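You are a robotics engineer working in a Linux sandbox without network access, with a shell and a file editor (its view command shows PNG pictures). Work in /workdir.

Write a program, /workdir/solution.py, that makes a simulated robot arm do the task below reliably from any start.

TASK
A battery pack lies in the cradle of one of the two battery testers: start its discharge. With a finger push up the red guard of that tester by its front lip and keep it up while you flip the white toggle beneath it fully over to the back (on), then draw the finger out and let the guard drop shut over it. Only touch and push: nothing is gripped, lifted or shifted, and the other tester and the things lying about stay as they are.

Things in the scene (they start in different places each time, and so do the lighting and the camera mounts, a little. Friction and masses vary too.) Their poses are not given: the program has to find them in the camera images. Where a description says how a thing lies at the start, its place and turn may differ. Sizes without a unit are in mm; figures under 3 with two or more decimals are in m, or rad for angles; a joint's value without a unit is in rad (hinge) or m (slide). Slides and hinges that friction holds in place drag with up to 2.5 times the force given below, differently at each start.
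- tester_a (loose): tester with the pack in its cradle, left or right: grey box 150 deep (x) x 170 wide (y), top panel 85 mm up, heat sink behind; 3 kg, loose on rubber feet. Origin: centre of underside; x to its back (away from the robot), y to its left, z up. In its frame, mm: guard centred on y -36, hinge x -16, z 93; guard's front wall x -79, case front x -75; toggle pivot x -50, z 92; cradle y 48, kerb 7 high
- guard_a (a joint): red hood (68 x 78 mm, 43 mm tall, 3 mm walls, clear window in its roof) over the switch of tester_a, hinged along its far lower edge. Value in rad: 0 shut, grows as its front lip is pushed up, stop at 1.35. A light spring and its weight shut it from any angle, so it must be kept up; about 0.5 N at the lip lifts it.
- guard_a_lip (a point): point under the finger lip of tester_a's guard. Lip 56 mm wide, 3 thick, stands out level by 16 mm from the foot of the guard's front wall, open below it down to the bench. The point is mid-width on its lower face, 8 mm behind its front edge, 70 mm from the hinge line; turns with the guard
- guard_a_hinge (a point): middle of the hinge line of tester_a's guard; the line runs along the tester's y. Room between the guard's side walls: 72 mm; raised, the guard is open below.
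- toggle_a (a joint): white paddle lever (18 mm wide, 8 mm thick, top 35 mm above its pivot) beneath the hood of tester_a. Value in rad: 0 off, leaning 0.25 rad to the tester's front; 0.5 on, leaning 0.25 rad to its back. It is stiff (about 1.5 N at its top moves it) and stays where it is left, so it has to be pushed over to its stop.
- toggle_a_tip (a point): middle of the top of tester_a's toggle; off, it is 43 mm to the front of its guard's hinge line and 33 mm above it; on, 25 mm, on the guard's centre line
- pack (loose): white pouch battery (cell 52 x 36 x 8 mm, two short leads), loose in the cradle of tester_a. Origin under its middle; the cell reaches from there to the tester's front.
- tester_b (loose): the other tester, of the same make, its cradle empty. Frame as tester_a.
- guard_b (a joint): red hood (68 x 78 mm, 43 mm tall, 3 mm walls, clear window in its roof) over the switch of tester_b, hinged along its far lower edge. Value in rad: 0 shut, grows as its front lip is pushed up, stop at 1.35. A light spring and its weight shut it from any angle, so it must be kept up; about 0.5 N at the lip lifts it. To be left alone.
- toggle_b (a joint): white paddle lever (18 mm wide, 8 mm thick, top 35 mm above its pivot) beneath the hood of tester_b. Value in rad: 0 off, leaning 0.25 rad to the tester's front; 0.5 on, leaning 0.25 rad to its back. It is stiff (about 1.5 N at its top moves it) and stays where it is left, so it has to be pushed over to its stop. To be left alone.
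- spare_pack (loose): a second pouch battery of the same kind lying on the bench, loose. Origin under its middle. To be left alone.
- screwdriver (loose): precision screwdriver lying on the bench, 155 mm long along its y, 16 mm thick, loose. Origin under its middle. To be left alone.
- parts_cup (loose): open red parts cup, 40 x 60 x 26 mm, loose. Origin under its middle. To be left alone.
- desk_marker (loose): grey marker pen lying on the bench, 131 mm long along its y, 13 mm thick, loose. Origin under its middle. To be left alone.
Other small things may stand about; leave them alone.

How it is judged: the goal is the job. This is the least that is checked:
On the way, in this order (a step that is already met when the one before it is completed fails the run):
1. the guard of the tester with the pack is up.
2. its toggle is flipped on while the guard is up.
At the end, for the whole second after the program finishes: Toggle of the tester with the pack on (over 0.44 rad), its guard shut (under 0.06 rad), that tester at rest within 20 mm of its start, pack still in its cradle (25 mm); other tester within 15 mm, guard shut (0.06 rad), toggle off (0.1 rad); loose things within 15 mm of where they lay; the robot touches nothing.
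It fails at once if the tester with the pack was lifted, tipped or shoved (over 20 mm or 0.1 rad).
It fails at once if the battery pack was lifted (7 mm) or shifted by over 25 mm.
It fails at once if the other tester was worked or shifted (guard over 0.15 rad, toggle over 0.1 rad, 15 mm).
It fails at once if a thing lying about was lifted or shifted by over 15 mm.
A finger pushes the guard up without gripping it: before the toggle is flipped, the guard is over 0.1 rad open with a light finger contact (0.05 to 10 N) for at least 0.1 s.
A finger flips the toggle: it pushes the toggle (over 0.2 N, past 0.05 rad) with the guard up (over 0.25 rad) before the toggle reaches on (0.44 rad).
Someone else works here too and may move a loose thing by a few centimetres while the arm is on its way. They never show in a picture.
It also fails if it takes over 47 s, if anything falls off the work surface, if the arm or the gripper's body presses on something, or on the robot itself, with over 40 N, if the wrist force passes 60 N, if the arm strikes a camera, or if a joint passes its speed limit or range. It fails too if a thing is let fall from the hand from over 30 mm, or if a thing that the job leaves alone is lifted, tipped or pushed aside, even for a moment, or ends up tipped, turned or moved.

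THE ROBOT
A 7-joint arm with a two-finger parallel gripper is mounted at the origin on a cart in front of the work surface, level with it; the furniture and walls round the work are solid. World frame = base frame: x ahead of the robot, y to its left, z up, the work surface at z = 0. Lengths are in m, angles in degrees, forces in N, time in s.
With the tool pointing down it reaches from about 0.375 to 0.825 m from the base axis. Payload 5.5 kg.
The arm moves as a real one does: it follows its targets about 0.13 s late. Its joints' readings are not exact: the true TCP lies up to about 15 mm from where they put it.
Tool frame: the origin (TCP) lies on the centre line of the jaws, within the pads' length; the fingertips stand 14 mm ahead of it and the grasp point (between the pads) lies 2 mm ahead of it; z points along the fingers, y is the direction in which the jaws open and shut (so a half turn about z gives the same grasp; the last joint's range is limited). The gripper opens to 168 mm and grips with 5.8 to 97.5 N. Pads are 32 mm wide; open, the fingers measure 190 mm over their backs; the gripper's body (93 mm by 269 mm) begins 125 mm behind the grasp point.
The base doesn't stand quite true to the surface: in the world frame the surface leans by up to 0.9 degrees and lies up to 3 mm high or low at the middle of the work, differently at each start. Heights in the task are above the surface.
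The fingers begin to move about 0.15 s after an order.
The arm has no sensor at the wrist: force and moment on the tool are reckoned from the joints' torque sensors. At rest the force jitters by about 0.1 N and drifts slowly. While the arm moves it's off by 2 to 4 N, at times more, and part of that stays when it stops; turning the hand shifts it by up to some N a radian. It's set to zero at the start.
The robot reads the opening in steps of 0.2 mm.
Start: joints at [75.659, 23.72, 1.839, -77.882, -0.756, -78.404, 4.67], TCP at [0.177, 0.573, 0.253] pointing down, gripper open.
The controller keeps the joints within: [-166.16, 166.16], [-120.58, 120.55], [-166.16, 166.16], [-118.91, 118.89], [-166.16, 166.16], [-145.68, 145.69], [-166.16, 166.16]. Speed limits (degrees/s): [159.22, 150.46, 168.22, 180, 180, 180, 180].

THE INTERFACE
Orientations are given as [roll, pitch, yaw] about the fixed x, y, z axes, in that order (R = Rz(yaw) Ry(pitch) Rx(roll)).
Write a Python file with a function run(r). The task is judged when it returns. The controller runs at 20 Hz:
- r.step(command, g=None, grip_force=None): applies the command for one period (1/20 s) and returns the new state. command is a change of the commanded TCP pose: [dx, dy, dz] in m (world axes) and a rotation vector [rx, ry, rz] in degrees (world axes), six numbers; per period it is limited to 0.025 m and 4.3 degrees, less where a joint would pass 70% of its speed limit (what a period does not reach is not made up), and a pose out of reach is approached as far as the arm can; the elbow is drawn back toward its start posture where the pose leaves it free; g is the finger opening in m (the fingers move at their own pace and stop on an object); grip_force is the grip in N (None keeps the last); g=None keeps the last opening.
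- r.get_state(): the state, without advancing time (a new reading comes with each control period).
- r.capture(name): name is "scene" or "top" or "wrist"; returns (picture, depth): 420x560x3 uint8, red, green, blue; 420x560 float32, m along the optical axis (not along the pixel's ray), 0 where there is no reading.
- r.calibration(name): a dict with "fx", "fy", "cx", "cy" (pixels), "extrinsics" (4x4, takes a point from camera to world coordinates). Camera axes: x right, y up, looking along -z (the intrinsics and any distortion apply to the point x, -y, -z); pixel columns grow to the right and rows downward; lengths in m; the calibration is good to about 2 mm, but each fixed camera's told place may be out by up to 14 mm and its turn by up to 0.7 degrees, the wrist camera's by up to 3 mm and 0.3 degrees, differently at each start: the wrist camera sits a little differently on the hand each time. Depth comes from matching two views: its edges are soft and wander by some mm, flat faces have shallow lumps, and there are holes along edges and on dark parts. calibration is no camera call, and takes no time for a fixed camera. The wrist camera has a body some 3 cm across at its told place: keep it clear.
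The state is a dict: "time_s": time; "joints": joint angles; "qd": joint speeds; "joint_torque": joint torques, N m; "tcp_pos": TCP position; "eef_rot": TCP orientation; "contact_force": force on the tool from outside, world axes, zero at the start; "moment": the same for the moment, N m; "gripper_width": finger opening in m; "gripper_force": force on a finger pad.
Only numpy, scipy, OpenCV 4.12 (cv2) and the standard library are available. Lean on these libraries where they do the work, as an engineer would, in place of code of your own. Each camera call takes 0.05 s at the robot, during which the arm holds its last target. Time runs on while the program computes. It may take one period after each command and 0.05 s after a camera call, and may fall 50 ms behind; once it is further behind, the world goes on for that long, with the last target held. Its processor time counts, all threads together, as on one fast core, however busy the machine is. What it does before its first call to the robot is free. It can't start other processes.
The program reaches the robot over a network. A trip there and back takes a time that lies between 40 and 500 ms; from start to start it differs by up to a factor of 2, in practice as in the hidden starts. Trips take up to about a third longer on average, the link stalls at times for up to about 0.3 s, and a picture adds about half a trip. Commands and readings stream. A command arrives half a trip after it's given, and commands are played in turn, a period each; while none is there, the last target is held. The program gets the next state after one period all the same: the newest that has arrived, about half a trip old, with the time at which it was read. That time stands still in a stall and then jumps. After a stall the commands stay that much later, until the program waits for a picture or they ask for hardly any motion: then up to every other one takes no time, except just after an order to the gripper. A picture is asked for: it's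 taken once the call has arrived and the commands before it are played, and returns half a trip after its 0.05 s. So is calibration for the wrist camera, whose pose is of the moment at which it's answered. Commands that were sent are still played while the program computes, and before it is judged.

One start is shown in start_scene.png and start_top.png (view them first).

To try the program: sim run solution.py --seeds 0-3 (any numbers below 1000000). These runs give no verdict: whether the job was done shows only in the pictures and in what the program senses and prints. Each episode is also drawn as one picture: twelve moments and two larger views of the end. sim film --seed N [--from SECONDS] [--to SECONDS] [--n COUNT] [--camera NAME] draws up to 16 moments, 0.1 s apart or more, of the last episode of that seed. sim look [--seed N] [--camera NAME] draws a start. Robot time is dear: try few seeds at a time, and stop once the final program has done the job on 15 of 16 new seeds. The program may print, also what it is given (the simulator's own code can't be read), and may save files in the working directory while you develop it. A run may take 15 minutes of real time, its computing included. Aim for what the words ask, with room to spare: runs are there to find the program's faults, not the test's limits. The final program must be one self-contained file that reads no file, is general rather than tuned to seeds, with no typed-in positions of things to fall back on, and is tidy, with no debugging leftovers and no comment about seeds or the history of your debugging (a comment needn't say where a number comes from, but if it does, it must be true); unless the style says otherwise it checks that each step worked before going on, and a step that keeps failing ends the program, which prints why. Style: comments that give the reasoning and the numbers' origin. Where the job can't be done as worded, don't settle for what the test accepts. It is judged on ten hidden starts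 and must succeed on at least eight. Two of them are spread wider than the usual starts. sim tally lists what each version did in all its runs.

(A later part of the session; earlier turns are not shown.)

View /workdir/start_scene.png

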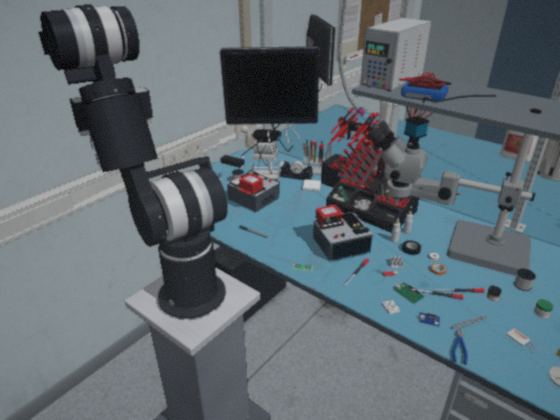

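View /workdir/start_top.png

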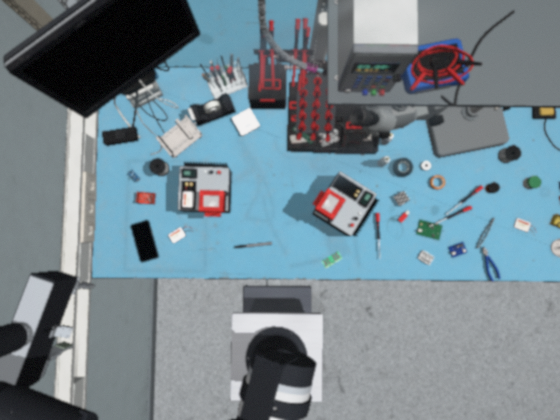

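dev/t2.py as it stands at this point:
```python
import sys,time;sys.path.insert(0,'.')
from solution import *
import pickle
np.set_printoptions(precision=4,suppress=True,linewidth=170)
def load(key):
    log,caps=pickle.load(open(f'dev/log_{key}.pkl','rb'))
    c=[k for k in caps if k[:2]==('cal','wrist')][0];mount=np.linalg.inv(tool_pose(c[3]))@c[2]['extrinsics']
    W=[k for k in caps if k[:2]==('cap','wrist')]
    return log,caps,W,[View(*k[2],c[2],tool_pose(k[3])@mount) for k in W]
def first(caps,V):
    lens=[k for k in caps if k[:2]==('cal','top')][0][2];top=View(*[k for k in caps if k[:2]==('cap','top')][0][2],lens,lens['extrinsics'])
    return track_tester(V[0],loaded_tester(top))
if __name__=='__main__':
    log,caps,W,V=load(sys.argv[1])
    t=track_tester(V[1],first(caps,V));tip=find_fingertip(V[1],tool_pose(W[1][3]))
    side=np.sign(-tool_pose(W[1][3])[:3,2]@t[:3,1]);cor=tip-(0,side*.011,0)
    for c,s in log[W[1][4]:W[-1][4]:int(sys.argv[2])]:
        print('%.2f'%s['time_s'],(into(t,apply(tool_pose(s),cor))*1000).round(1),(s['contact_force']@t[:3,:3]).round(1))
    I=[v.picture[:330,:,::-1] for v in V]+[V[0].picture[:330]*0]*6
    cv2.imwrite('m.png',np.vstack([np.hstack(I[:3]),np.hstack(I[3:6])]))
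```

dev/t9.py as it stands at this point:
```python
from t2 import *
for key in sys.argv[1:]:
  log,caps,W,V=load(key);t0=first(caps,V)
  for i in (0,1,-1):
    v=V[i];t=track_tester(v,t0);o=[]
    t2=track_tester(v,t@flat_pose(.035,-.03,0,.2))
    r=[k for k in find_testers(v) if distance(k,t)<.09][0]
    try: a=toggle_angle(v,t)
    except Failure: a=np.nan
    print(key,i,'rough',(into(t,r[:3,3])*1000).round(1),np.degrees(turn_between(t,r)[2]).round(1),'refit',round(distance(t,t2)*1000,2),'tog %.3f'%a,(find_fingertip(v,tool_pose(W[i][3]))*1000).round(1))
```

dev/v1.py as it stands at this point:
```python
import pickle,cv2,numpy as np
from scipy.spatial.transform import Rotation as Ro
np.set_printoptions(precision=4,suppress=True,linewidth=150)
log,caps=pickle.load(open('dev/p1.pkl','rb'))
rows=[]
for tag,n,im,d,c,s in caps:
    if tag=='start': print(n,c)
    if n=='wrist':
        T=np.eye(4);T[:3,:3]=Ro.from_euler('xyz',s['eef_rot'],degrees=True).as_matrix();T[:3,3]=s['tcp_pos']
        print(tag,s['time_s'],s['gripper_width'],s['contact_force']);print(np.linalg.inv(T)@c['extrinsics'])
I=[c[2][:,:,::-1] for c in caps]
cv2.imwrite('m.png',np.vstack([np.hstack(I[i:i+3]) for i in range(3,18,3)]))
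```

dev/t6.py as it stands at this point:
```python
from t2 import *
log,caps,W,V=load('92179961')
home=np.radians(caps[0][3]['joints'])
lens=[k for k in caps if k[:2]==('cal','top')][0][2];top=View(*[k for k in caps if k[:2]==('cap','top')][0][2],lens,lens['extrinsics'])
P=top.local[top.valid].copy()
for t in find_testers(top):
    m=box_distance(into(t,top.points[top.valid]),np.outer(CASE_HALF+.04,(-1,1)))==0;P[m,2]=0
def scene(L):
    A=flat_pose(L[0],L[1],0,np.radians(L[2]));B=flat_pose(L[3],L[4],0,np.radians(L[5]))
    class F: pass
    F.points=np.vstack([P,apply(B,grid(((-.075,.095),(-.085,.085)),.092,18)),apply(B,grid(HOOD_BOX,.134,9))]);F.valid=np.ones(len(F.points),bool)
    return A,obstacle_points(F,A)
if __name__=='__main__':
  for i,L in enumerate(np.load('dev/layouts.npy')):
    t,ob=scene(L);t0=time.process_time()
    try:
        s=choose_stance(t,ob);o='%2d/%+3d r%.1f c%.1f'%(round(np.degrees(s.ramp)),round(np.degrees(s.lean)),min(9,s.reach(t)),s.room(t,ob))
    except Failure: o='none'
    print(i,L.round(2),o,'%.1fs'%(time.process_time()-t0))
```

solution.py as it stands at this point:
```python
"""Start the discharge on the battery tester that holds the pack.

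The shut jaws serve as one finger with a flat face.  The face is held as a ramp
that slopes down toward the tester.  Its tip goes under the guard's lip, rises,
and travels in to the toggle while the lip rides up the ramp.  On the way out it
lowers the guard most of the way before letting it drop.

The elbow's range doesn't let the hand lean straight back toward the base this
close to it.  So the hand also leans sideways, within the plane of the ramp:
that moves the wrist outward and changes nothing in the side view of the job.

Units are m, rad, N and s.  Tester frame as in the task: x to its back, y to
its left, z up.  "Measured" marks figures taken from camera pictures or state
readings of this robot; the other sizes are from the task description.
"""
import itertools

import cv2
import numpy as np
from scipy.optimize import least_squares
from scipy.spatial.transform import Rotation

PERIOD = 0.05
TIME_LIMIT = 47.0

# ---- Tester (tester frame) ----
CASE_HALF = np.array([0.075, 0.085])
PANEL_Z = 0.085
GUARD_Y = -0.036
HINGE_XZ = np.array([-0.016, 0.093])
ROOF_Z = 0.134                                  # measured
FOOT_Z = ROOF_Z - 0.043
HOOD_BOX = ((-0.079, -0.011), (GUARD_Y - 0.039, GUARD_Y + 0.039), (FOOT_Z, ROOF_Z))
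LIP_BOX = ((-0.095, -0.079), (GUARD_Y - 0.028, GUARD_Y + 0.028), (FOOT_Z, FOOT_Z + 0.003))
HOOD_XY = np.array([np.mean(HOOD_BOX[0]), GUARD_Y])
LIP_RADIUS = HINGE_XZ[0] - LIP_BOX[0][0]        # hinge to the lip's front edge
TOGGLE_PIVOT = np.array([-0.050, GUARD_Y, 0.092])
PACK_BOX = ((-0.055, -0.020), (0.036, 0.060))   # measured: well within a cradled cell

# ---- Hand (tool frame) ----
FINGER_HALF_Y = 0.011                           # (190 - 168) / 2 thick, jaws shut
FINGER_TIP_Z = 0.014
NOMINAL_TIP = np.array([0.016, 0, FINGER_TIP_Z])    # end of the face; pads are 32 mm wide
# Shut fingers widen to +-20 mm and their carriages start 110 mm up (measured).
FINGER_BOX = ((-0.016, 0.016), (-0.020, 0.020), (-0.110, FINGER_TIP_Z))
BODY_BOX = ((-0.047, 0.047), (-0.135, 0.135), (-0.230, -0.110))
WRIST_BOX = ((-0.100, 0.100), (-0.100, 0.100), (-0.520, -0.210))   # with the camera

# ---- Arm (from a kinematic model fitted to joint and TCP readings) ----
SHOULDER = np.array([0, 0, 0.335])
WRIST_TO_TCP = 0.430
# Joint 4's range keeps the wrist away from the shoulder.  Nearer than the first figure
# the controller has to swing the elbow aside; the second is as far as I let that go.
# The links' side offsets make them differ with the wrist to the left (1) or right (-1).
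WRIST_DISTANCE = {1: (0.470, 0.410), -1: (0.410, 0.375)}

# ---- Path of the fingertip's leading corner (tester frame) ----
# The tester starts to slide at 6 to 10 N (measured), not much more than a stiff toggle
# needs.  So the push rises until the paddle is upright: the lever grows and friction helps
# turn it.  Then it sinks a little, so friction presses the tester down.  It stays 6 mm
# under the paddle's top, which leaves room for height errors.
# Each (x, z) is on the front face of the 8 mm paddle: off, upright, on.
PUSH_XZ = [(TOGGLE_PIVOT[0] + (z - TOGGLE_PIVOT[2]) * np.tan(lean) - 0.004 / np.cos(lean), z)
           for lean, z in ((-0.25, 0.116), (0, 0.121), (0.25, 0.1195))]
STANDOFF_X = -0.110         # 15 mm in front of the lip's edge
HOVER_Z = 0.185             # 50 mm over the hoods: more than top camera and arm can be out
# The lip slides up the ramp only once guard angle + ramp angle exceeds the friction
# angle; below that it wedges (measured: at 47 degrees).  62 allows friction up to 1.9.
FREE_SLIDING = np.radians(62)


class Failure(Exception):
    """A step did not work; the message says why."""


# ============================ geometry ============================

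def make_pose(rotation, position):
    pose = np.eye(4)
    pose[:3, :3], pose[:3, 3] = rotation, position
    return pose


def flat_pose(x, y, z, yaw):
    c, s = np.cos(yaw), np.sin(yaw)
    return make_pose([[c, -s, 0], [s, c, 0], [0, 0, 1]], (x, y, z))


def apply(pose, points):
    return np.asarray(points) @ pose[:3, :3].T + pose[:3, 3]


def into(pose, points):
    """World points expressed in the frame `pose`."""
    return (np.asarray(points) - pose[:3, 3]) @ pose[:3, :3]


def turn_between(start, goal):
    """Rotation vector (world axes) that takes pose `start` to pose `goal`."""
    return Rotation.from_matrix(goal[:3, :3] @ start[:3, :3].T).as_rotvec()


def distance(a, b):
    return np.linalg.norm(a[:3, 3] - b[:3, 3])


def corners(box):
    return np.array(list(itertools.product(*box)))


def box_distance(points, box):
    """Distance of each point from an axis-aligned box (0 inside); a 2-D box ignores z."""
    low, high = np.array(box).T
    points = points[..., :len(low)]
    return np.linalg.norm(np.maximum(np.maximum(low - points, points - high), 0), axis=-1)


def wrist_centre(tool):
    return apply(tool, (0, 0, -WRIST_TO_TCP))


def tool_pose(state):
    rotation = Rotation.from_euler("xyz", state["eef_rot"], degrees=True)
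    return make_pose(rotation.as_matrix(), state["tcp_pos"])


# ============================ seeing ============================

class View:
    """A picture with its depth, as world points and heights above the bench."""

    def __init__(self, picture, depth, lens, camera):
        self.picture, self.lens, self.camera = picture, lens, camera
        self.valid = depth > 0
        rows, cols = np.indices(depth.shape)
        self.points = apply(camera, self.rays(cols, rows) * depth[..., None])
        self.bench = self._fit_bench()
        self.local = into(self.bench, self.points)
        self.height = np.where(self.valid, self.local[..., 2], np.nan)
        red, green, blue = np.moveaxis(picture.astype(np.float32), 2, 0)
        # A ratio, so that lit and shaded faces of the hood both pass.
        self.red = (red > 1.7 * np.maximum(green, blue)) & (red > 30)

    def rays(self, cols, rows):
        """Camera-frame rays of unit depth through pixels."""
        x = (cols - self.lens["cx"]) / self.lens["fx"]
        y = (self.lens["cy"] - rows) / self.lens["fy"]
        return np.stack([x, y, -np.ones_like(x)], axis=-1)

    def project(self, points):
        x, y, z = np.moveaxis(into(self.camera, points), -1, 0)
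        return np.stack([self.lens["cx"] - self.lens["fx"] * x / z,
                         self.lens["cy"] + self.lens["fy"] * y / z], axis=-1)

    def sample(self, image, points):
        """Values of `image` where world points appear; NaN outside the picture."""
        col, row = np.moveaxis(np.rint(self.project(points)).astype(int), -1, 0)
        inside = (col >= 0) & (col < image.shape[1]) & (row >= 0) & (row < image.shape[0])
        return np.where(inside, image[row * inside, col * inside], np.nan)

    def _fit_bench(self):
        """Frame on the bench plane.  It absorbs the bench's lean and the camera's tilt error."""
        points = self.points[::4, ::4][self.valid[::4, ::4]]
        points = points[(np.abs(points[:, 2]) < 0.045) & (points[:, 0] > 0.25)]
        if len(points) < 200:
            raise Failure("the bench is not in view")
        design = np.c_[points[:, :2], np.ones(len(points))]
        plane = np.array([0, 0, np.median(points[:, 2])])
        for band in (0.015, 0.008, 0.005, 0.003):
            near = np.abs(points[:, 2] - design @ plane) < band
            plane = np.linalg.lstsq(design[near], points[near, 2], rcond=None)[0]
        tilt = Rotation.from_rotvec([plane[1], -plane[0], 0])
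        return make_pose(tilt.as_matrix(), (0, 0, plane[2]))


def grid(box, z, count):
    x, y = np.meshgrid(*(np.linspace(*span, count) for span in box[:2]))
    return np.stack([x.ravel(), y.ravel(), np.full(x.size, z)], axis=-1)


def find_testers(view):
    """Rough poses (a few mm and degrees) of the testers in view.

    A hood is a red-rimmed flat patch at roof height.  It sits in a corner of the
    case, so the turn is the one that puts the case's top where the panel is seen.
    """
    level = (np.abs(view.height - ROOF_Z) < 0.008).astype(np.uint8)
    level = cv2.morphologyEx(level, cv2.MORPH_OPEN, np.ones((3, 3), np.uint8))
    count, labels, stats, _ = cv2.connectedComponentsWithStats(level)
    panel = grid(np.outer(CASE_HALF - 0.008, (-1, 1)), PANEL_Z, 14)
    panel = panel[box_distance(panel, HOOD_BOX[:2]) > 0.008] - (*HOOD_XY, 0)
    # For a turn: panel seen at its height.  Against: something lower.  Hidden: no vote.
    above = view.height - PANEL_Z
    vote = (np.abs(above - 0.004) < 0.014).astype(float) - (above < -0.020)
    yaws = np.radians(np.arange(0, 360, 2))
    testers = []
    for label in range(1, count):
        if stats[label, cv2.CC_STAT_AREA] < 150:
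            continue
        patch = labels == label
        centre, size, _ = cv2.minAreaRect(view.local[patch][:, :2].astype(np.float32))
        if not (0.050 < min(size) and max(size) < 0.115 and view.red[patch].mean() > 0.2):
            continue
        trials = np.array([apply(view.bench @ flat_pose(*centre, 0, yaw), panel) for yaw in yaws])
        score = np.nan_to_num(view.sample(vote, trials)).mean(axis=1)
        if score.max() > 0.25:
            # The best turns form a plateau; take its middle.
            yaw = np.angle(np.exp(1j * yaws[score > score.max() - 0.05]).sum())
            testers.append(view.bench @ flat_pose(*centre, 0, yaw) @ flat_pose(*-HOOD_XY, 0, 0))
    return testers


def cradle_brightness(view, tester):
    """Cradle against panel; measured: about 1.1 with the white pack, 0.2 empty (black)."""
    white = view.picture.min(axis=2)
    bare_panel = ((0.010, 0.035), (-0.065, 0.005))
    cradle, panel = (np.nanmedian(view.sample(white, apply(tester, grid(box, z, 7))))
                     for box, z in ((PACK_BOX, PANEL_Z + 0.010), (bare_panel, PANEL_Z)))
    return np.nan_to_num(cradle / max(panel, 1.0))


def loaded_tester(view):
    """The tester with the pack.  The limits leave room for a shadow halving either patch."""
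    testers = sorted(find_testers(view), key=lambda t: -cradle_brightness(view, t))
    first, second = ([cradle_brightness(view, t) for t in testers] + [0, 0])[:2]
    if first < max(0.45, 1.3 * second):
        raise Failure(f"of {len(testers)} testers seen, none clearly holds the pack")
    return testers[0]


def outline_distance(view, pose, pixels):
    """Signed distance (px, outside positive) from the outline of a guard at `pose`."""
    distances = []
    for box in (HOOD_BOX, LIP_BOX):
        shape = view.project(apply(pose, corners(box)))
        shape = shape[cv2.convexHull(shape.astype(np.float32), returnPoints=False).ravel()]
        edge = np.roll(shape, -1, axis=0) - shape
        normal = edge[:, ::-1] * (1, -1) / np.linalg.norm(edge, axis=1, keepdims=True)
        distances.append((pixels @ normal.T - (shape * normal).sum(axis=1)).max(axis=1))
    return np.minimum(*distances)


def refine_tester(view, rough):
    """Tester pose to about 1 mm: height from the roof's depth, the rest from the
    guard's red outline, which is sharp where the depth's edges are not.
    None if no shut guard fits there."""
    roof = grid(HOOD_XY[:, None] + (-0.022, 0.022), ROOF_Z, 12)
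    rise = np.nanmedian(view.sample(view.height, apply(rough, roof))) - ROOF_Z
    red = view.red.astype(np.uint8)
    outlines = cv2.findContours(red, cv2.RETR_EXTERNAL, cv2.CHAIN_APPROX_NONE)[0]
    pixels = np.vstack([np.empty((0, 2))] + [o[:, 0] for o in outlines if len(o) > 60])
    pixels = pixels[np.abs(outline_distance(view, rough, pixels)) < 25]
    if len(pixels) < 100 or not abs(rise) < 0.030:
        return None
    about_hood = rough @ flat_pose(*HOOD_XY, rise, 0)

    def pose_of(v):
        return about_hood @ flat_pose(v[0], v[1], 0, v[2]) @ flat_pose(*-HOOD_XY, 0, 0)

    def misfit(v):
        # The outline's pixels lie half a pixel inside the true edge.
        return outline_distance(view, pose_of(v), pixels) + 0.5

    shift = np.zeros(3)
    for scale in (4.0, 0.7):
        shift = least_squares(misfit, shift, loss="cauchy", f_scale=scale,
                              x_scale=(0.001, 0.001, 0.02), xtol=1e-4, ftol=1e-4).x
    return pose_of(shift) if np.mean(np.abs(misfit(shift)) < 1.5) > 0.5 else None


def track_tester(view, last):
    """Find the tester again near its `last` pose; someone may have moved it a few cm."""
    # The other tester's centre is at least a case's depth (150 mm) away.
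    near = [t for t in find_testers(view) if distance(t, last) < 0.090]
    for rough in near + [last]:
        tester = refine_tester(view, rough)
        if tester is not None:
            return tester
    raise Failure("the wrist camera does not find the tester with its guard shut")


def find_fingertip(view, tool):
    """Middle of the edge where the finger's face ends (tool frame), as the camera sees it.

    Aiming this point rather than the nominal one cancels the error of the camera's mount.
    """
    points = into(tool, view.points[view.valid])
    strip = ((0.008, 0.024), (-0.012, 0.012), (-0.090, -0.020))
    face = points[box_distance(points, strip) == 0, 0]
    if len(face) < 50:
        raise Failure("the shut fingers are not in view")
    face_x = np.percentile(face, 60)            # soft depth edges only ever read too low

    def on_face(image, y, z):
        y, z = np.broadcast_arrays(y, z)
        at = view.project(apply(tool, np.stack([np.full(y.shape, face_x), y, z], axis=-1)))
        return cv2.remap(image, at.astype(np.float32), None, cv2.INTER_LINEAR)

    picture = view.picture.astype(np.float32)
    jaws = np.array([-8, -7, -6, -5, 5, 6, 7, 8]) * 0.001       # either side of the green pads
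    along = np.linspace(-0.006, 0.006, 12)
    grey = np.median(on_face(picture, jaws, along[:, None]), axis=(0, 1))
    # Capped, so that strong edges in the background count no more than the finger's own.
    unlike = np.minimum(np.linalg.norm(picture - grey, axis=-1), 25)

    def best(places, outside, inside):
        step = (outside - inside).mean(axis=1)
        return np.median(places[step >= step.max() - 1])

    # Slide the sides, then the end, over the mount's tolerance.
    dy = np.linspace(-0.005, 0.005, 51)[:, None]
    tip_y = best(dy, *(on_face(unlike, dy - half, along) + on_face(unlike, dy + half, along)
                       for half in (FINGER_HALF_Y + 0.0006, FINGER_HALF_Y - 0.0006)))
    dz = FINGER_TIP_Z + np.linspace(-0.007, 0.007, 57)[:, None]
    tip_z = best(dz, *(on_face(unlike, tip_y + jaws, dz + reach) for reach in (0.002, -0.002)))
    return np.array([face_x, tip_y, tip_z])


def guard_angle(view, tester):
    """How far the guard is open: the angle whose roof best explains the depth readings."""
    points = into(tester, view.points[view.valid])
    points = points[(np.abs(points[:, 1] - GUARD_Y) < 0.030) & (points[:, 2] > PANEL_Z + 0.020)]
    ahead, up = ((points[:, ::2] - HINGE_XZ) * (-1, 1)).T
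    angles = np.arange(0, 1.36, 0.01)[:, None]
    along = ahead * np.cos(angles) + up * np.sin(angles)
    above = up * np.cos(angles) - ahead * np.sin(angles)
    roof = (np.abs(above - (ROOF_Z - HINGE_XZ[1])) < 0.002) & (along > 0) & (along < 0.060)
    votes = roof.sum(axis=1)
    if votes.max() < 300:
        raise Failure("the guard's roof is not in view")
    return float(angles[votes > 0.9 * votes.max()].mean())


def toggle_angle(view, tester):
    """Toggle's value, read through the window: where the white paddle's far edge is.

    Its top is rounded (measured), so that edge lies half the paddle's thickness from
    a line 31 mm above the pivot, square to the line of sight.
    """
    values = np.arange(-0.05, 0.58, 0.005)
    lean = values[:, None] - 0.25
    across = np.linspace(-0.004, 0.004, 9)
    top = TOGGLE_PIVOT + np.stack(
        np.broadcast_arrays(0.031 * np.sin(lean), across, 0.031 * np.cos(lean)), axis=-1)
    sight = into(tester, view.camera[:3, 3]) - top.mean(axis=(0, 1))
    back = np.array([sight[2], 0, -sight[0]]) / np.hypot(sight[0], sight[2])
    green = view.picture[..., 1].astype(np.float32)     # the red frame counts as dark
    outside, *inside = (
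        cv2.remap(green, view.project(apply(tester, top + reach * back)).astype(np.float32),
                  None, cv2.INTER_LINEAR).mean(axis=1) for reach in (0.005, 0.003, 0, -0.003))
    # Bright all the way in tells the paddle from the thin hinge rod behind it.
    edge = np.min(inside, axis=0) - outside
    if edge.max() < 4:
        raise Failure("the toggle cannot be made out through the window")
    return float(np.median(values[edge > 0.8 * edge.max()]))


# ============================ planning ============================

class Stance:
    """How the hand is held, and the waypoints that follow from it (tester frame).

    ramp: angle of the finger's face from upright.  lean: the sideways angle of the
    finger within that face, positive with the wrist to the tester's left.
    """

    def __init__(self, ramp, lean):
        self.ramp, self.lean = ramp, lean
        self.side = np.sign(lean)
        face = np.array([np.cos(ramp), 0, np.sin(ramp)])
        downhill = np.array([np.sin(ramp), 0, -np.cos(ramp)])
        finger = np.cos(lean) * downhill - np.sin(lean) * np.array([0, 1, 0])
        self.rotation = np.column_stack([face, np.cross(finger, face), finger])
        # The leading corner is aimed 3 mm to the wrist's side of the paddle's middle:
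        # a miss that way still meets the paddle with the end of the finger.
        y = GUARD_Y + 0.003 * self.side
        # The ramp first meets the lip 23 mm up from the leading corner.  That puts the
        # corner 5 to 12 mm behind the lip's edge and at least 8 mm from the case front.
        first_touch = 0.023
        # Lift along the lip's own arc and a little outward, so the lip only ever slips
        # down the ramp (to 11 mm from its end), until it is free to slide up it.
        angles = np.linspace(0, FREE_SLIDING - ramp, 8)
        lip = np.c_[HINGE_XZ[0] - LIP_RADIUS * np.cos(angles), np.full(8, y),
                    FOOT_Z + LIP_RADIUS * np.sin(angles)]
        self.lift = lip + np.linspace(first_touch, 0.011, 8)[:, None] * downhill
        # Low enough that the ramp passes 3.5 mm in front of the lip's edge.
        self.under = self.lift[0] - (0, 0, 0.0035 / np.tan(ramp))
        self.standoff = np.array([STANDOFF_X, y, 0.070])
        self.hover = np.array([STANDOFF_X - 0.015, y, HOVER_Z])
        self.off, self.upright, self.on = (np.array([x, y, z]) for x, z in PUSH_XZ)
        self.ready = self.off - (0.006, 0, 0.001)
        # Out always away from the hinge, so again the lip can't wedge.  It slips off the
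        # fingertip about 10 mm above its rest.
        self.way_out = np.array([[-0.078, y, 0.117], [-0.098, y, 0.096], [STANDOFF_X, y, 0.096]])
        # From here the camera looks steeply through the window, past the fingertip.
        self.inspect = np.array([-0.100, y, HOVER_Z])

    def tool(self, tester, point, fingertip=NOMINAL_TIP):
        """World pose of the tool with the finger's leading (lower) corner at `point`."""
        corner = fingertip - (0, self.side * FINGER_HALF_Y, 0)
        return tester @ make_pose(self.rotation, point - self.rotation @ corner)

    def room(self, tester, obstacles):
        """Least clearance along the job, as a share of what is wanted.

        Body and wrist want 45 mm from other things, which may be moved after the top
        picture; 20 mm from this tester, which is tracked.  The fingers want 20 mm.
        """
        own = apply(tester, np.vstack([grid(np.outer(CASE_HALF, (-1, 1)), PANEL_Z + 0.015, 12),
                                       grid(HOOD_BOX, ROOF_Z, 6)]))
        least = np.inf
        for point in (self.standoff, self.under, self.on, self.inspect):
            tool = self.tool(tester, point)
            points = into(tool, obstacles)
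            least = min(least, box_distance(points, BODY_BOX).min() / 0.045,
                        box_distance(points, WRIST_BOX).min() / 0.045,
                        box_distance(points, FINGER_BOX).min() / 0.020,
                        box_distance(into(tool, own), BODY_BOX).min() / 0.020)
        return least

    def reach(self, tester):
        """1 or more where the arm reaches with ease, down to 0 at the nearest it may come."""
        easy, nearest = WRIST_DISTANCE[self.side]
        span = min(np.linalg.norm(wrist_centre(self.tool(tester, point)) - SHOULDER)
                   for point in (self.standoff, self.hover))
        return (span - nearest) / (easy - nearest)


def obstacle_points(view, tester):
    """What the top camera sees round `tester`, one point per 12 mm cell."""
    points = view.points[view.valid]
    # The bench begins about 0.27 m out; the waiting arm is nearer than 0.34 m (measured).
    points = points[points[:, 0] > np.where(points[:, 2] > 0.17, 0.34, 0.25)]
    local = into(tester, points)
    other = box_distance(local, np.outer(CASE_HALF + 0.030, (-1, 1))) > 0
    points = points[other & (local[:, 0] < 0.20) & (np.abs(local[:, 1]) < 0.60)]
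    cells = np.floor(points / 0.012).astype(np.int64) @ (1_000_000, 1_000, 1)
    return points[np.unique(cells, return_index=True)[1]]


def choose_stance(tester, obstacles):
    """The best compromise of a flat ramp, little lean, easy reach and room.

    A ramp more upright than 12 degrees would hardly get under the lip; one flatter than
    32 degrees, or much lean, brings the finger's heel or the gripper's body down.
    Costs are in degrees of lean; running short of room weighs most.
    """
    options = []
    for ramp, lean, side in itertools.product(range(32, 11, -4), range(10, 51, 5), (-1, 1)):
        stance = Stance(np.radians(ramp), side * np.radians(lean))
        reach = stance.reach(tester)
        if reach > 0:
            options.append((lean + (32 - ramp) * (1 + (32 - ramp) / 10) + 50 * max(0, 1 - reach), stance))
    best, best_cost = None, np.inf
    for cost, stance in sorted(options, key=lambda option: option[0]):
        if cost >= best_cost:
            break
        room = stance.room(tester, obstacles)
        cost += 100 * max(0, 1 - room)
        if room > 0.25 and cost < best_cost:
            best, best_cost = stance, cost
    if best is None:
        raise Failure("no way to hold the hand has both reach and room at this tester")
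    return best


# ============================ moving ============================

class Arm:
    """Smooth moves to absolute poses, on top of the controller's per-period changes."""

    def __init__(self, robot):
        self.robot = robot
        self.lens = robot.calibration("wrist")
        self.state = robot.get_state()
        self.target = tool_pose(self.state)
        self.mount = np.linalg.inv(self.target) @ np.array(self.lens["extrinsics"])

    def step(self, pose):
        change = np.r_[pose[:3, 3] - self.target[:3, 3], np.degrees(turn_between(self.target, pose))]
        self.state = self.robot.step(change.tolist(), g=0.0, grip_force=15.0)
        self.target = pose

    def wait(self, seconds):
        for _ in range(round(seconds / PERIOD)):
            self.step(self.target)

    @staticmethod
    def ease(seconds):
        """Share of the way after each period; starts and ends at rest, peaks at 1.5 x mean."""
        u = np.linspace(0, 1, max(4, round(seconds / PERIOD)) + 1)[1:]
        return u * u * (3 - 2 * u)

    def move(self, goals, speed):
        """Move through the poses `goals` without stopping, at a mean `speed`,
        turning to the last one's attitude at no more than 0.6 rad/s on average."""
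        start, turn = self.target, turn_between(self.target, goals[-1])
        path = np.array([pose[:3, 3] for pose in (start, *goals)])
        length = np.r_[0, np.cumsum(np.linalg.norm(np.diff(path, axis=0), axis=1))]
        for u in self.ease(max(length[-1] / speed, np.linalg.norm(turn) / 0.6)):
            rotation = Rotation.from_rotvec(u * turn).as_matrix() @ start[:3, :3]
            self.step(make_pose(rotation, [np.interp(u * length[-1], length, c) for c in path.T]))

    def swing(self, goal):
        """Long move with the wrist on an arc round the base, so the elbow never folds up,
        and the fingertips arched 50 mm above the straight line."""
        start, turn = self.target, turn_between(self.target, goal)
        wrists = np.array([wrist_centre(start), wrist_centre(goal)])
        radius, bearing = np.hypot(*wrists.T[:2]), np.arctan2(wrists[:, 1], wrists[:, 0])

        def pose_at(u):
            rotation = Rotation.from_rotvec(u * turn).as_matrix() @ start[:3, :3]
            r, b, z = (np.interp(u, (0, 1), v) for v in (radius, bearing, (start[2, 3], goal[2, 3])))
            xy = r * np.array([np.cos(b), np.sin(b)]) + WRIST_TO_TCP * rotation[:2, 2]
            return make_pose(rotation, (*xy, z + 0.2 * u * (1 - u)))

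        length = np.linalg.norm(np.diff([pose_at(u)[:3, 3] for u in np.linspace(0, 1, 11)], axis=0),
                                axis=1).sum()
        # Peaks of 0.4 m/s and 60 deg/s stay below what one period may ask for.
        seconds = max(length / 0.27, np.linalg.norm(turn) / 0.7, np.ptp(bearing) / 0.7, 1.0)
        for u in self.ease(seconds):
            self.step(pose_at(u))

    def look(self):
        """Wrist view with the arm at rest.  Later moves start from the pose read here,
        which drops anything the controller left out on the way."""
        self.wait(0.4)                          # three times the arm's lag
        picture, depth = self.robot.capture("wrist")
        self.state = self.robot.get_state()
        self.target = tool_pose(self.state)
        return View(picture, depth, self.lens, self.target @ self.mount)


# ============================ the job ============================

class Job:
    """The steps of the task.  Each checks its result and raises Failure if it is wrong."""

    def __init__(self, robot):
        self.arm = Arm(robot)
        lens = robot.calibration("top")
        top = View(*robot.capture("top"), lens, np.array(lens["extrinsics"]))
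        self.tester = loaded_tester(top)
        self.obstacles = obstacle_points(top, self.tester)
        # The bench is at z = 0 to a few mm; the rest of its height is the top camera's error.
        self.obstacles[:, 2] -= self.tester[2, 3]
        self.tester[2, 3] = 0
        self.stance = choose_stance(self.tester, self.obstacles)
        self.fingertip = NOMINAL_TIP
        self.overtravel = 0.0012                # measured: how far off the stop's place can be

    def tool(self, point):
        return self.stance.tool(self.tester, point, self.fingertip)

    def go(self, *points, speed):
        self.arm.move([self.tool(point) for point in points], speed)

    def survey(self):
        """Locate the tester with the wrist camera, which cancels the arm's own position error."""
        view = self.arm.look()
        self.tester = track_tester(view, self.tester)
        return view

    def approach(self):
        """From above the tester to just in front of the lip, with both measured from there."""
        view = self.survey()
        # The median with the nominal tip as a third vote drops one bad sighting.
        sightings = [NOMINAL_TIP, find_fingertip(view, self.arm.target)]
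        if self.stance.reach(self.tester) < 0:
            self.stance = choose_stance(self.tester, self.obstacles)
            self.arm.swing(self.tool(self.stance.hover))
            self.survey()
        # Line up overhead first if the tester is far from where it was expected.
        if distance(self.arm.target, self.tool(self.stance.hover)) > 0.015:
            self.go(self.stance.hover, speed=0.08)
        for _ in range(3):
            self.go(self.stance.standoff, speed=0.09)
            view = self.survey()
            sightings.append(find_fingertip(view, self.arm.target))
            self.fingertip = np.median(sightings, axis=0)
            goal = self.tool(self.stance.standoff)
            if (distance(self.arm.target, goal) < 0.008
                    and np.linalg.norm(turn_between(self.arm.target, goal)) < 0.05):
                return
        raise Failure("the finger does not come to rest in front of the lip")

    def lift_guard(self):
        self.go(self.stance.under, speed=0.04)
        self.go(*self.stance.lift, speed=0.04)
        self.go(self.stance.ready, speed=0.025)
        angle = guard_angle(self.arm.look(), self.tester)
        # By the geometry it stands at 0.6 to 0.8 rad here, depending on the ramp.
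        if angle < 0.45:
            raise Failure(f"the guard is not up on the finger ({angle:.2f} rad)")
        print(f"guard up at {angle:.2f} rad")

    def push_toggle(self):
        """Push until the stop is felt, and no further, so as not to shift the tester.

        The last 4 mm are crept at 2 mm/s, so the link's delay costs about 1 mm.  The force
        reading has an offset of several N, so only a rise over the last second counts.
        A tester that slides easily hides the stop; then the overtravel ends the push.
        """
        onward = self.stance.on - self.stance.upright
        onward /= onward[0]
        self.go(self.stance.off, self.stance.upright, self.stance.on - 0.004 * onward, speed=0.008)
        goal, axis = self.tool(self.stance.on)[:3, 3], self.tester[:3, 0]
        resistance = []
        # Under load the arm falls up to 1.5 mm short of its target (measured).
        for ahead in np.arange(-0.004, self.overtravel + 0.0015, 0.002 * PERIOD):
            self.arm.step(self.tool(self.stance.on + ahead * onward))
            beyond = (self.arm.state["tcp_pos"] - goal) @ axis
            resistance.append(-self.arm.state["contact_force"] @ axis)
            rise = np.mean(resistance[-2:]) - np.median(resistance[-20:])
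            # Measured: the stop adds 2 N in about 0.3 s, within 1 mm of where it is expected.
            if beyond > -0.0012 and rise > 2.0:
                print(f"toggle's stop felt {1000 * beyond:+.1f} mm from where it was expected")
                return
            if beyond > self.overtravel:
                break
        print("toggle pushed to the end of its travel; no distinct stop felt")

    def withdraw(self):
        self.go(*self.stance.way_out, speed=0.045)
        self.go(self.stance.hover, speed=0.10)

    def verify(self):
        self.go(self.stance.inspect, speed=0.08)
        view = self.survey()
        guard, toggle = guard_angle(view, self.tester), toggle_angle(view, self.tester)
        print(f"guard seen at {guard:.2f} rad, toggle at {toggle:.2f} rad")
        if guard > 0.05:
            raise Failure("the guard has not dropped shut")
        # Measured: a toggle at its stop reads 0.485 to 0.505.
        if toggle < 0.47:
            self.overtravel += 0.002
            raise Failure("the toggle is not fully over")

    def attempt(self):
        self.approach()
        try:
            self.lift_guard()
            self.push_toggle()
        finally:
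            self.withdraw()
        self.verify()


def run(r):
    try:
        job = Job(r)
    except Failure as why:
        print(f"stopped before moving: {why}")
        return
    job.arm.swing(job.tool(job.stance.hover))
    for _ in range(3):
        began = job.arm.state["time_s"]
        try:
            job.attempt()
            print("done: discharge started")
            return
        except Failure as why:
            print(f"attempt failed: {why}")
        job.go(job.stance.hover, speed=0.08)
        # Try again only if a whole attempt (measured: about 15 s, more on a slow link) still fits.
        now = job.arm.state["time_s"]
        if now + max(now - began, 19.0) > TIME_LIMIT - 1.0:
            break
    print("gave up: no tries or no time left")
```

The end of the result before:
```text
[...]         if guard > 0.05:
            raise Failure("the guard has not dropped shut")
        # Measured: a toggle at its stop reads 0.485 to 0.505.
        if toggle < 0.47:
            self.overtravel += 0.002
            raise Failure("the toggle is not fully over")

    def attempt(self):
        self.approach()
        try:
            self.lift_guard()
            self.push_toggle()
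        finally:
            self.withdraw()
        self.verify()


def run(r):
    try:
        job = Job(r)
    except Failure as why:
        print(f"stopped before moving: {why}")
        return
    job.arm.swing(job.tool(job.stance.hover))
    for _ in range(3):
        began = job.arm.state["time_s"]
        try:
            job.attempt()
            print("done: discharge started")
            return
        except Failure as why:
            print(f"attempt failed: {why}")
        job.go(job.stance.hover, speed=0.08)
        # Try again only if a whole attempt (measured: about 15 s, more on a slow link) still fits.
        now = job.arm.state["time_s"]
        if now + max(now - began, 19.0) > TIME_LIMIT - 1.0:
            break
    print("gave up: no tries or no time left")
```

```bash
cd /workdir; python3 - <<'E'
s=open('solution.py').read()
def rep(a,b):
    global s
    assert s.count(a)==1,a
    s=s.replace(a,b)
rep('''        self.ramp, self.lean = ramp, lean
''','')
rep("(measured: at 47 degrees).  62 allows friction up to 1.9.","(measured: at 47 degrees).  The lift goes well past that.")
rep("Under load the arm falls up to 1.5 mm short of its target (measured).","The target may lead by 1.5 mm, since under load the arm lags about 1 mm (measured).")
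rep('''            options.append((lean + (32 - ramp) * (1 + (32 - ramp) / 10) + 50 * max(0, 1 - reach), stance))
''','''            upright = 32 - ramp
            options.append((lean + upright + upright ** 2 / 10 + 50 * max(0, 1 - reach), stance))
''')
rep('''        change = np.r_[pose[:3, 3] - self.target[:3, 3], np.degrees(turn_between(self.target, pose))]
''','''        shift, turn = pose[:3, 3] - self.target[:3, 3], turn_between(self.target, pose)
        change = np.r_[shift, np.degrees(turn)]
''')
rep('''            r, b, z = (np.interp(u, (0, 1), v) for v in (radius, bearing, (start[2, 3], goal[2, 3])))
''','''            r, b, z = (np.interp(u, (0, 1), ends) for ends in (radius, bearing, height))
''')
rep('''
        def pose_at(u):''','''        height = start[2, 3], goal[2, 3]

        def pose_at(u):''')
rep('''        length = np.linalg.norm(np.diff([pose_at(u)[:3, 3] for u in np.linspace(0, 1, 11)], axis=0),
                                axis=1).sum()
''','''        path = [pose_at(u)[:3, 3] for u in np.linspace(0, 1, 11)]
        length = np.linalg.norm(np.diff(path, axis=0), axis=1).sum()
''')
rep('''        view = self.survey()
        guard, toggle = guard_angle(view, self.tester), toggle_angle(view, self.tester)
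        print(f"guard seen at {guard:.2f} rad, toggle at {toggle:.2f} rad")
''','''        before = self.tester
        view = self.survey()
        guard, toggle = guard_angle(view, self.tester), toggle_angle(view, self.tester)
        print(f"guard seen at {guard:.2f} rad, toggle at {toggle:.2f} rad, "
              f"tester {1000 * distance(before, self.tester):.1f} mm from where it was seen")
''')
rep('''    try:
        job = Job(r)
    except Failure as why:
        print(f"stopped before moving: {why}")
        return
''','''    # Depth noise differs from picture to picture, so a second or third look can help.
    for _ in range(3):
        try:
            job = Job(r)
            break
        except Failure as why:
            print(f"planning failed: {why}")
    else:
        print("gave up before moving")
        return
''')
rep("        # Try again only if a whole attempt (measured: about 15 s, more on a slow link) still fits.","        # Try again only if a whole attempt (measured: 15 s; a slow link adds some) still fits.")
open('solution.py','w').write(s)
E
awk 'length>100' solution.py
cat > dev/t11.py <<'E'
from t2 import *
import glob
for f in sorted(glob.glob('dev/log_*.pkl')):
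    log,caps=pickle.load(open(f,'rb'))
    c=[k for k in caps if k[:2]==('cap','top')]
    if not c: continue
    lens=[k for k in caps if k[:2]==('cal','top')][0][2];v=View(*c[0][2],lens,lens['extrinsics'])
    level=cv2.morphologyEx((np.abs(v.height-ROOF_Z)<.008).astype('uint8'),cv2.MORPH_OPEN,np.ones((3,3),'uint8'))
    n,l,st,_=cv2.connectedComponentsWithStats(level);P=v.points[v.valid];b=P[(abs(v.height[v.valid])<.005)&(P[:,0]>.18)&(abs(P[:,1])<.4)]
    arm=P[(P[:,2]>.17)&(P[:,0]<.5)&(P[:,1]<.66)&(P[:,1]>0)]
    print([(int(st[i,4]),np.round(cv2.minAreaRect(v.local[l==i][:,:2].astype('f4'))[1],3).tolist(),float(v.red[l==i].mean().round(2))) for i in range(1,n) if st[i,4]>100 and v.red[l==i].mean()>.1],[round(float(cradle_brightness(v,t)),2) for t in find_testers(v)],'edge %.3f arm %.3f'%(np.percentile(b[:,0],1),np.percentile(arm[:,0],99.9)))
E
OPENBLAS_NUM_THREADS=1 python3 dev/t11.py
```

```text
[(311, [0.053, 0.073], 0.3), (372, [0.069, 0.071], 0.43)] [1.13, 0.32] edge 0.274 arm 0.497
[(323, [0.055, 0.07], 0.44), (354, [0.074, 0.065], 0.51)] [0.21, 1.07] edge 0.287 arm 0.499
[(359, [0.065, 0.065], 0.48), (342, [0.068, 0.062], 0.49)] [1.1, 0.23] edge 0.298 arm 0.498
[(382, [0.072, 0.067], 0.51), (322, [0.074, 0.057], 0.39)] [0.29, 1.02] edge 0.279 arm 0.499
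[(258, [0.058, 0.057], 0.38), (311, [0.075, 0.058], 0.44)] [1.05, 0.2] edge 0.287 arm 0.495
[(272, [0.062, 0.051], 0.29), (342, [0.063, 0.06], 0.41)] [1.12, 0.26] edge 0.271 arm 0.499
[(341, [0.06, 0.078], 0.48), (308, [0.073, 0.059], 0.48)] [0.28, 1.0] edge 0.300 arm 0.498
[(301, [0.069, 0.059], 0.36), (399, [0.07, 0.07], 0.51)] [1.1, 0.25] edge 0.300 arm 0.497
[(322, [0.064, 0.064], 0.47), (364, [0.079, 0.066], 0.53)] [0.15, 1.08] edge 0.284 arm 0.499
[(251, [0.06, 0.054], 0.24), (341, [0.061, 0.071], 0.45)] [0.11, 1.19] edge 0.284 arm 0.499
[(322, [0.064, 0.064], 0.47), (364, [0.079, 0.066], 0.53)] [0.15, 1.08] edge 0.284 arm 0.499
[(251, [0.06, 0.054], 0.24), (341, [0.061, 0.071], 0.45)] [0.11, 1.19] edge 0.284 arm 0.499
[(295, [0.063, 0.067], 0.43), (363, [0.071, 0.061], 0.48)] [0.17, 1.13] edge 0.291 arm 0.499
[(325, [0.058, 0.07], 0.49), (329, [0.07, 0.07], 0.54)] [0.17, 1.12] edge 0.293 arm 0.499
[(323, [0.061, 0.063], 0.43), (270, [0.053, 0.06], 0.37)] [1.0, 0.28] edge 0.285 arm 0.499
[(269, [0.067, 0.056], 0.36), (173, [0.075, 0.044], 0.47)] [0.14] edge 0.297 arm 0.497
```

```bash
cd /workdir; python3 - <<'E'
s=open('solution.py').read()
def rep(a,b):
    global s
    assert s.count(a)==1,a
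    s=s.replace(a,b)
rep('''    level = (np.abs(view.height - ROOF_Z) < 0.008).astype(np.uint8)
''','''    # Depth blurs with distance: about 18 mm for the top camera, 9 mm for the wrist's.
    band = 0.0065 + 0.008 * view.camera[2, 3]
    level = (np.abs(view.height - ROOF_Z) < band).astype(np.uint8)
''')
rep("# Depth blurs with distance: about 18 mm for the top camera, 9 mm for the wrist's.","# Depth blurs with distance, so the band is 18 mm for the top camera, 9 for the wrist's.")
rep("0.050 < min(size) and max(size) < 0.115 and view.red[patch].mean() > 0.2","0.045 < min(size) and max(size) < 0.115 and view.red[patch].mean() > 0.15")
rep("The bench begins about 0.27 m out; the waiting arm is nearer than 0.34 m (measured).","The bench begins about 0.28 m out (measured); the waiting hand reaches to 0.32 m.")
open('solution.py','w').write(s)
E
sed -i 's/<.008)/<.0178)/; s/(P\[:,1\]<.66)/(P[:,1]<.6)/' dev/t11.py; OPENBLAS_NUM_THREADS=1 python3 dev/t11.py; OPENBLAS_NUM_THREADS=1 python3 dev/t9.py $(ls dev/log_*.pkl | grep -v "92189324\|19983114\|20045039" | sed 's/.*log_//; s/.pkl//') | awk '{print}' | cut -c1-75 | awk 'NR%3==2'
```

```text
[(392, [0.063, 0.075], 0.44), (474, [0.075, 0.078], 0.51)] [1.12, 0.32] edge 0.274 arm 0.306
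[(400, [0.062, 0.074], 0.54), (435, [0.077, 0.072], 0.58)] [0.21, 1.07] edge 0.287 arm 0.310
[(464, [0.075, 0.072], 0.57), (474, [0.075, 0.071], 0.58)] [1.11, 0.23] edge 0.298 arm 0.328
[(487, [0.081, 0.076], 0.55), (420, [0.079, 0.066], 0.53)] [0.29, 1.02] edge 0.279 arm 0.495
[(104, [0.083, 0.038], 0.4), (433, [0.087, 0.065], 0.56), (362, [0.065, 0.069], 0.51)] [0.2, 1.05] edge 0.287 arm 0.312
[(400, [0.075, 0.065], 0.51), (445, [0.073, 0.073], 0.49)] [1.1, 0.27] edge 0.271 arm 0.303
[(422, [0.068, 0.083], 0.55), (447, [0.079, 0.067], 0.53)] [0.28, 0.99] edge 0.300 arm 0.335
[(423, [0.084, 0.07], 0.49), (499, [0.077, 0.078], 0.56)] [1.11, 0.25] edge 0.300 arm 0.326
[(406, [0.073, 0.068], 0.57), (454, [0.08, 0.076], 0.6)] [0.14, 1.09] edge 0.284 arm 0.494
[(363, [0.07, 0.061], 0.4), (446, [0.068, 0.078], 0.56)] [0.11, 1.21] edge 0.284 arm 0.495
[(406, [0.073, 0.068], 0.57), (454, [0.08, 0.076], 0.6)] [0.14, 1.09] edge 0.284 arm 0.494
[(363, [0.07, 0.061], 0.4), (446, [0.068, 0.078], 0.56)] [0.11, 1.21] edge 0.284 arm 0.495
[(441, [0.077, 0.07], 0.56), (471, [0.078, 0.072], 0.58)] [0.16, 1.13] edge 0.291 arm 0.493
[(423, [0.065, 0.074], 0.57), (448, [0.076, 0.079], 0.6)] [0.17, 1.12] edge 0.293 arm 0.492
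[(108, [0.063, 0.022], 0.16), (404, [0.069, 0.069], 0.53), (379, [0.064, 0.071], 0.5)] [1.0, 0.27] edge 0.285 arm 0.494
[(377, [0.067, 0.074], 0.48), (403, [0.072, 0.069], 0.52)] [0.14, 1.17] edge 0.297 arm 0.320
19622228 1 rough [-1.8 -0.2 -0. ] 5.2 refit 0.0 tog -0.018 [16.  -0.7 10.8]
19626794 1 rough [ 3.8 -0.4 -0.2] -2.7 refit 0.0 tog nan [13.5 -0.1 10.9]
19627587 1 rough [-2.5  1.1 -0.1] 5.9 refit 0.0 tog -0.015 [15.9 -0.6 13.8]
19628730 1 rough [1.4 0.4 0.2] 2.1 refit 0.0 tog nan [13.2 -0.4 11.9]
19792396 1 rough [ 4.9  0.7 -1. ] -3.8 refit 0.0 tog nan [13.   0.9 15.1]
19792405 1 rough [-0.2  1.  -0.3] 4.7 refit 0.0 tog nan [13.2 -0.9 13.4]
19792455 1 rough [ 0.7 -0.4  1. ] 1.8 refit 0.0 tog nan [15.7  2.3 11.2]
19792829 1 rough [ 1.  -0.5  1.1] 1.3 refit 0.0 tog nan [16.7 -0.7 13.5]
19826383 1 rough [-0.8  1.1 -0.3] 5.0 refit 0.0 tog nan [14.6  0.2 15.5]
19837319 1 rough [2.6 0.4 0.6] -0.8 refit 0.0 tog nan [15.5  0.  10.1]
92179961 1 rough [-2.   2.2 -0.2] 6.4 refit 0.0 tog nan [13.   0.4 12.4]
92193081 1 rough [ 6.3 -3.5  0.9] -7.8 refit 0.0 tog 0.007 [15.6  1.7 12. ]
92193101 1 rough [1.7 0.4 0.5] -1.1 refit 0.0 tog -0.018 [14.6 -1.3  9.9]
92193102 1 rough [2.3 0.3 0.2] -1.5 refit 0.0 tog -0.015 [14.6 -1.7  7.9]
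```

```bash
cd /workdir; sed -i 's/points\[:, 2\] > 0.17, 0.34, 0.25/points[:, 2] > 0.17, 0.37, 0.25/; s/the waiting hand reaches to 0.32 m./the waiting hand is seen up to 0.34 m./' solution.py; cat > dev/t12.py <<'E'
from t6 import *
l1,c1=pickle.load(open('dev/p1.pkl','rb'));Q=[]
for tag,n,im,d,c,s in c1:
    if tag=='start' and n!='wrist':
        p=View(im,d,c,c['extrinsics']).points[d>0];Q.append(p[(p[:,2]>.15)&((p[:,0]>.37)|(p[:,1]>.7))&(p[:,0]<1)&(abs(p[:,1])<1)])
Q=np.vstack(Q);cell=np.floor(Q/.015).astype(int);u,i,cnt=np.unique(cell,axis=0,return_index=True,return_counts=True);Q=Q[i[cnt>=3]]
class R:
    def step(s,*a,**k): pass
out=[]
for L in np.load('dev/layouts.npy'):
    t,ob=scene(L)
    try: s=choose_stance(t,ob)
    except Failure: print('none',L);continue
    a=Arm.__new__(Arm);a.target=tool_pose(c1[0][5]);T=[]
    def st(p): T.append(p);a.target=p
    a.step=st;a.swing(s.tool(t,s.hover));m=(9,)
    for k,p in enumerate(T[::3]):
        q=into(p,Q);d=np.minimum(box_distance(q,BODY_BOX),box_distance(q,WRIST_BOX))
        if d.min()<m[0]: m=(d.min(),3*k/len(T),*Q[d.argmin()])
    out.append(m+(min(np.linalg.norm(wrist_centre(p)-SHOULDER) for p in T),min(apply(p,corners(BODY_BOX))[:,2].min() for p in T)))
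out=np.array(out);print(out[np.argsort(out[:,0])][::6].round(3));print(out[:,-2:].min(0))
E
OPENBLAS_NUM_THREADS=1 python3 dev/t12.py
```

```text
none [  0.5472   0.1034  24.       0.4861  -0.1663 -54.    ]
[[0.021 0.143 0.381 0.629 0.499 0.564 0.237]
 [0.026 0.123 0.381 0.629 0.499 0.458 0.214]
 [0.026 0.125 0.381 0.629 0.499 0.424 0.169]
 [0.027 0.129 0.381 0.629 0.499 0.429 0.182]
 [0.028 0.138 0.381 0.629 0.499 0.483 0.237]
 [0.041 0.17  0.381 0.629 0.499 0.502 0.27 ]
 [0.047 0.2   0.381 0.629 0.499 0.497 0.237]
 [0.05  0.17  0.381 0.629 0.499 0.507 0.177]
 [0.054 0.17  0.381 0.629 0.499 0.485 0.169]
 [0.058 0.146 0.381 0.629 0.499 0.487 0.173]]
[0.4235 0.1635]
```

```bash
cd /workdir; python3 - <<'E'
s=open('dev/t12.py').read()
s=s.replace("if tag=='start' and n!='wrist':","if (tag,n) in (('start','top'),('roll','scene'),('yaw','top')):").replace("Q.append(p[","p=p[(p[:,1]>.42)|(p[:,0]>.7)|(tag=='start')];Q.append(p[")
open('dev/t12.py','w').write(s)
E
OPENBLAS_NUM_THREADS=1 python3 dev/t12.py
```

```text
none [  0.5472   0.1034  24.       0.4861  -0.1663 -54.    ]
[[ 0.032  0.679  0.713 -0.235  0.388  0.564  0.237]
 [ 0.047  0.114  0.375  0.657  0.484  0.467  0.202]
 [ 0.048  0.101  0.375  0.657  0.484  0.444  0.214]
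 [ 0.049  0.111  0.375  0.657  0.484  0.443  0.214]
 [ 0.05   0.127  0.375  0.657  0.484  0.456  0.214]
 [ 0.058  0.143  0.375  0.657  0.484  0.464  0.264]
 [ 0.062  0.13   0.375  0.657  0.484  0.49   0.202]
 [ 0.064  0.113  0.374  0.658  0.507  0.509  0.177]
 [ 0.066  0.113  0.374  0.658  0.507  0.485  0.169]
 [ 0.068  0.13   0.375  0.657  0.484  0.498  0.214]]
[0.4235 0.1635]
```

```bash
cd /workdir; python3 - <<'E'
s=open('solution.py').read()
def rep(a,b):
    global s
    assert s.count(a)==1,a
    s=s.replace(a,b)
rep('''        height = start[2, 3], goal[2, 3]
''','''        height = start[2, 3], goal[2, 3]
        # Midway the wrist is drawn in to 0.5 m: tall equipment stands from 0.7 m out (measured).
        draw_in = max(0.0, radius.mean() - 0.50)
''')
rep('''            xy = r * np.array([np.cos(b), np.sin(b)]) + WRIST_TO_TCP * rotation[:2, 2]
            return make_pose(rotation, (*xy, z + 0.2 * u * (1 - u)))''','''            arch = 4 * u * (1 - u)
            wrist = (r - arch * draw_in) * np.array([np.cos(b), np.sin(b)])
            return make_pose(rotation, (*wrist + WRIST_TO_TCP * rotation[:2, 2], z + arch * 0.05))''')
open('solution.py','w').write(s)
E
OPENBLAS_NUM_THREADS=1 python3 dev/t12.py; awk 'length>100' solution.py; sim run solution.py --seeds 200-207
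```

```text
none [  0.5472   0.1034  24.       0.4861  -0.1663 -54.    ]
[[0.048 0.101 0.375 0.657 0.484 0.444 0.214]
 [0.049 0.117 0.375 0.657 0.484 0.438 0.177]
 [0.05  0.106 0.375 0.657 0.484 0.483 0.237]
 [0.05  0.117 0.375 0.657 0.484 0.467 0.202]
 [0.05  0.123 0.375 0.657 0.484 0.458 0.214]
 [0.058 0.13  0.375 0.657 0.484 0.469 0.27 ]
 [0.068 0.13  0.375 0.657 0.484 0.49  0.202]
 [0.07  0.133 0.375 0.657 0.484 0.491 0.19 ]
 [0.071 0.07  0.374 0.658 0.507 0.473 0.178]
 [0.071 0.071 0.374 0.658 0.507 0.469 0.178]]
[0.4235 0.1635]
seed 200: ran (19.41 s, 1.18 s of it while the program computed)
  peaks (forces smoothed over 0.04 s; joint_speed as a share of its limit): {'wrist_N': 13.7, 'joint_speed': 0.28}
  printed:
    guard up at 0.61 rad
    toggle's stop felt -0.6 mm from where it was expected
    guard seen at 0.01 rad, toggle at 0.50 rad, tester 2.0 mm from where it was seen
    done: discharge started
seed 201: ran (19.52 s, 1.1 s of it while the program computed)
  peaks (forces smoothed over 0.04 s; joint_speed as a share of its limit): {'wrist_N': 15.04, 'joint_speed': 0.31}
  printed:
    guard up at 0.62 rad
    toggle pushed to the end of its travel; no distinct stop felt
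    guard seen at 0.01 rad, toggle at 0.50 rad, tester 3.7 mm from where it was seen
    done: discharge started
seed 202: ran (19.53 s, 1.02 s of it while the program computed)
  peaks (forces smoothed over 0.04 s; joint_speed as a share of its limit): {'wrist_N': 13.36, 'joint_speed': 0.27}
  printed:
    guard up at 0.69 rad
    toggle's stop felt +0.4 mm from where it was expected
    guard seen at 0.01 rad, toggle at 0.50 rad, tester 1.5 mm from where it was seen
    done: discharge started
seed 203: ran (19.05 s, 0.92 s of it while the program computed)
  peaks (forces smoothed over 0.04 s; joint_speed as a share of its limit): {'wrist_N': 12.76, 'joint_speed': 0.3}
  printed:
    guard up at 0.61 rad
    toggle's stop felt -0.1 mm from where it was expected
    guard seen at 0.01 rad, toggle at 0.50 rad, tester 1.4 mm from where it was seen
    done: discharge started
seed 204: ran (19.29 s, 1.75 s of it while the program computed)
  peaks (forces smoothed over 0.04 s; joint_speed as a share of its limit): {'wrist_N': 11.12, 'joint_speed': 0.32}
  printed:
    guard up at 0.62 rad
    toggle's stop felt -1.0 mm from where it was expected
    guard seen at 0.01 rad, toggle at 0.51 rad, tester 1.8 mm from where it was seen
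    done: discharge started
seed 205: ran (18.62 s, 0.65 s of it while the program computed)
  peaks (forces smoothed over 0.04 s; joint_speed as a share of its limit): {'wrist_N': 8.11, 'joint_speed': 0.29}
  printed:
    guard up at 0.60 rad
    toggle's stop felt +0.5 mm from where it was expected
    guard seen at 0.01 rad, toggle at 0.50 rad, tester 2.0 mm from where it was seen
    done: discharge started
seed 206: ran (20.44 s, 1.9 s of it while the program computed)
  peaks (forces smoothed over 0.04 s; joint_speed as a share of its limit): {'wrist_N': 13.09, 'joint_speed': 0.27}
  printed:
    guard up at 0.61 rad
    toggle's stop felt +0.1 mm from where it was expected
    guard seen at 0.01 rad, toggle at 0.50 rad, tester 1.3 mm from where it was seen
    done: discharge started
seed 207: ran (19.95 s, 1.43 s of it while the program computed)
  peaks (forces smoothed over 0.04 s; joint_speed as a share of its limit): {'wrist_N': 10.65, 'joint_speed': 0.3}
  printed:
    guard up at 0.61 rad
    toggle pushed to the end of its travel; no distinct stop felt
    guard seen at 0.01 rad, toggle at 0.50 rad, tester 2.8 mm from where it was seen
    done: discharge started
seed 200 drawn, picture: /workdir/pics/film_27_200.png
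seed 201 drawn, picture: /workdir/pics/film_27_201.png
seed 202 drawn, picture: /workdir/pics/film_27_202.png
seed 203 drawn, picture: /workdir/pics/film_27_203.png
seed 204 drawn, picture: /workdir/pics/film_27_204.png
seed 205 drawn, picture: /workdir/pics/film_27_205.png
seed 206 drawn, picture: /workdir/pics/film_27_206.png
seed 207 drawn, picture: /workdir/pics/film_27_207.png
8 run
```

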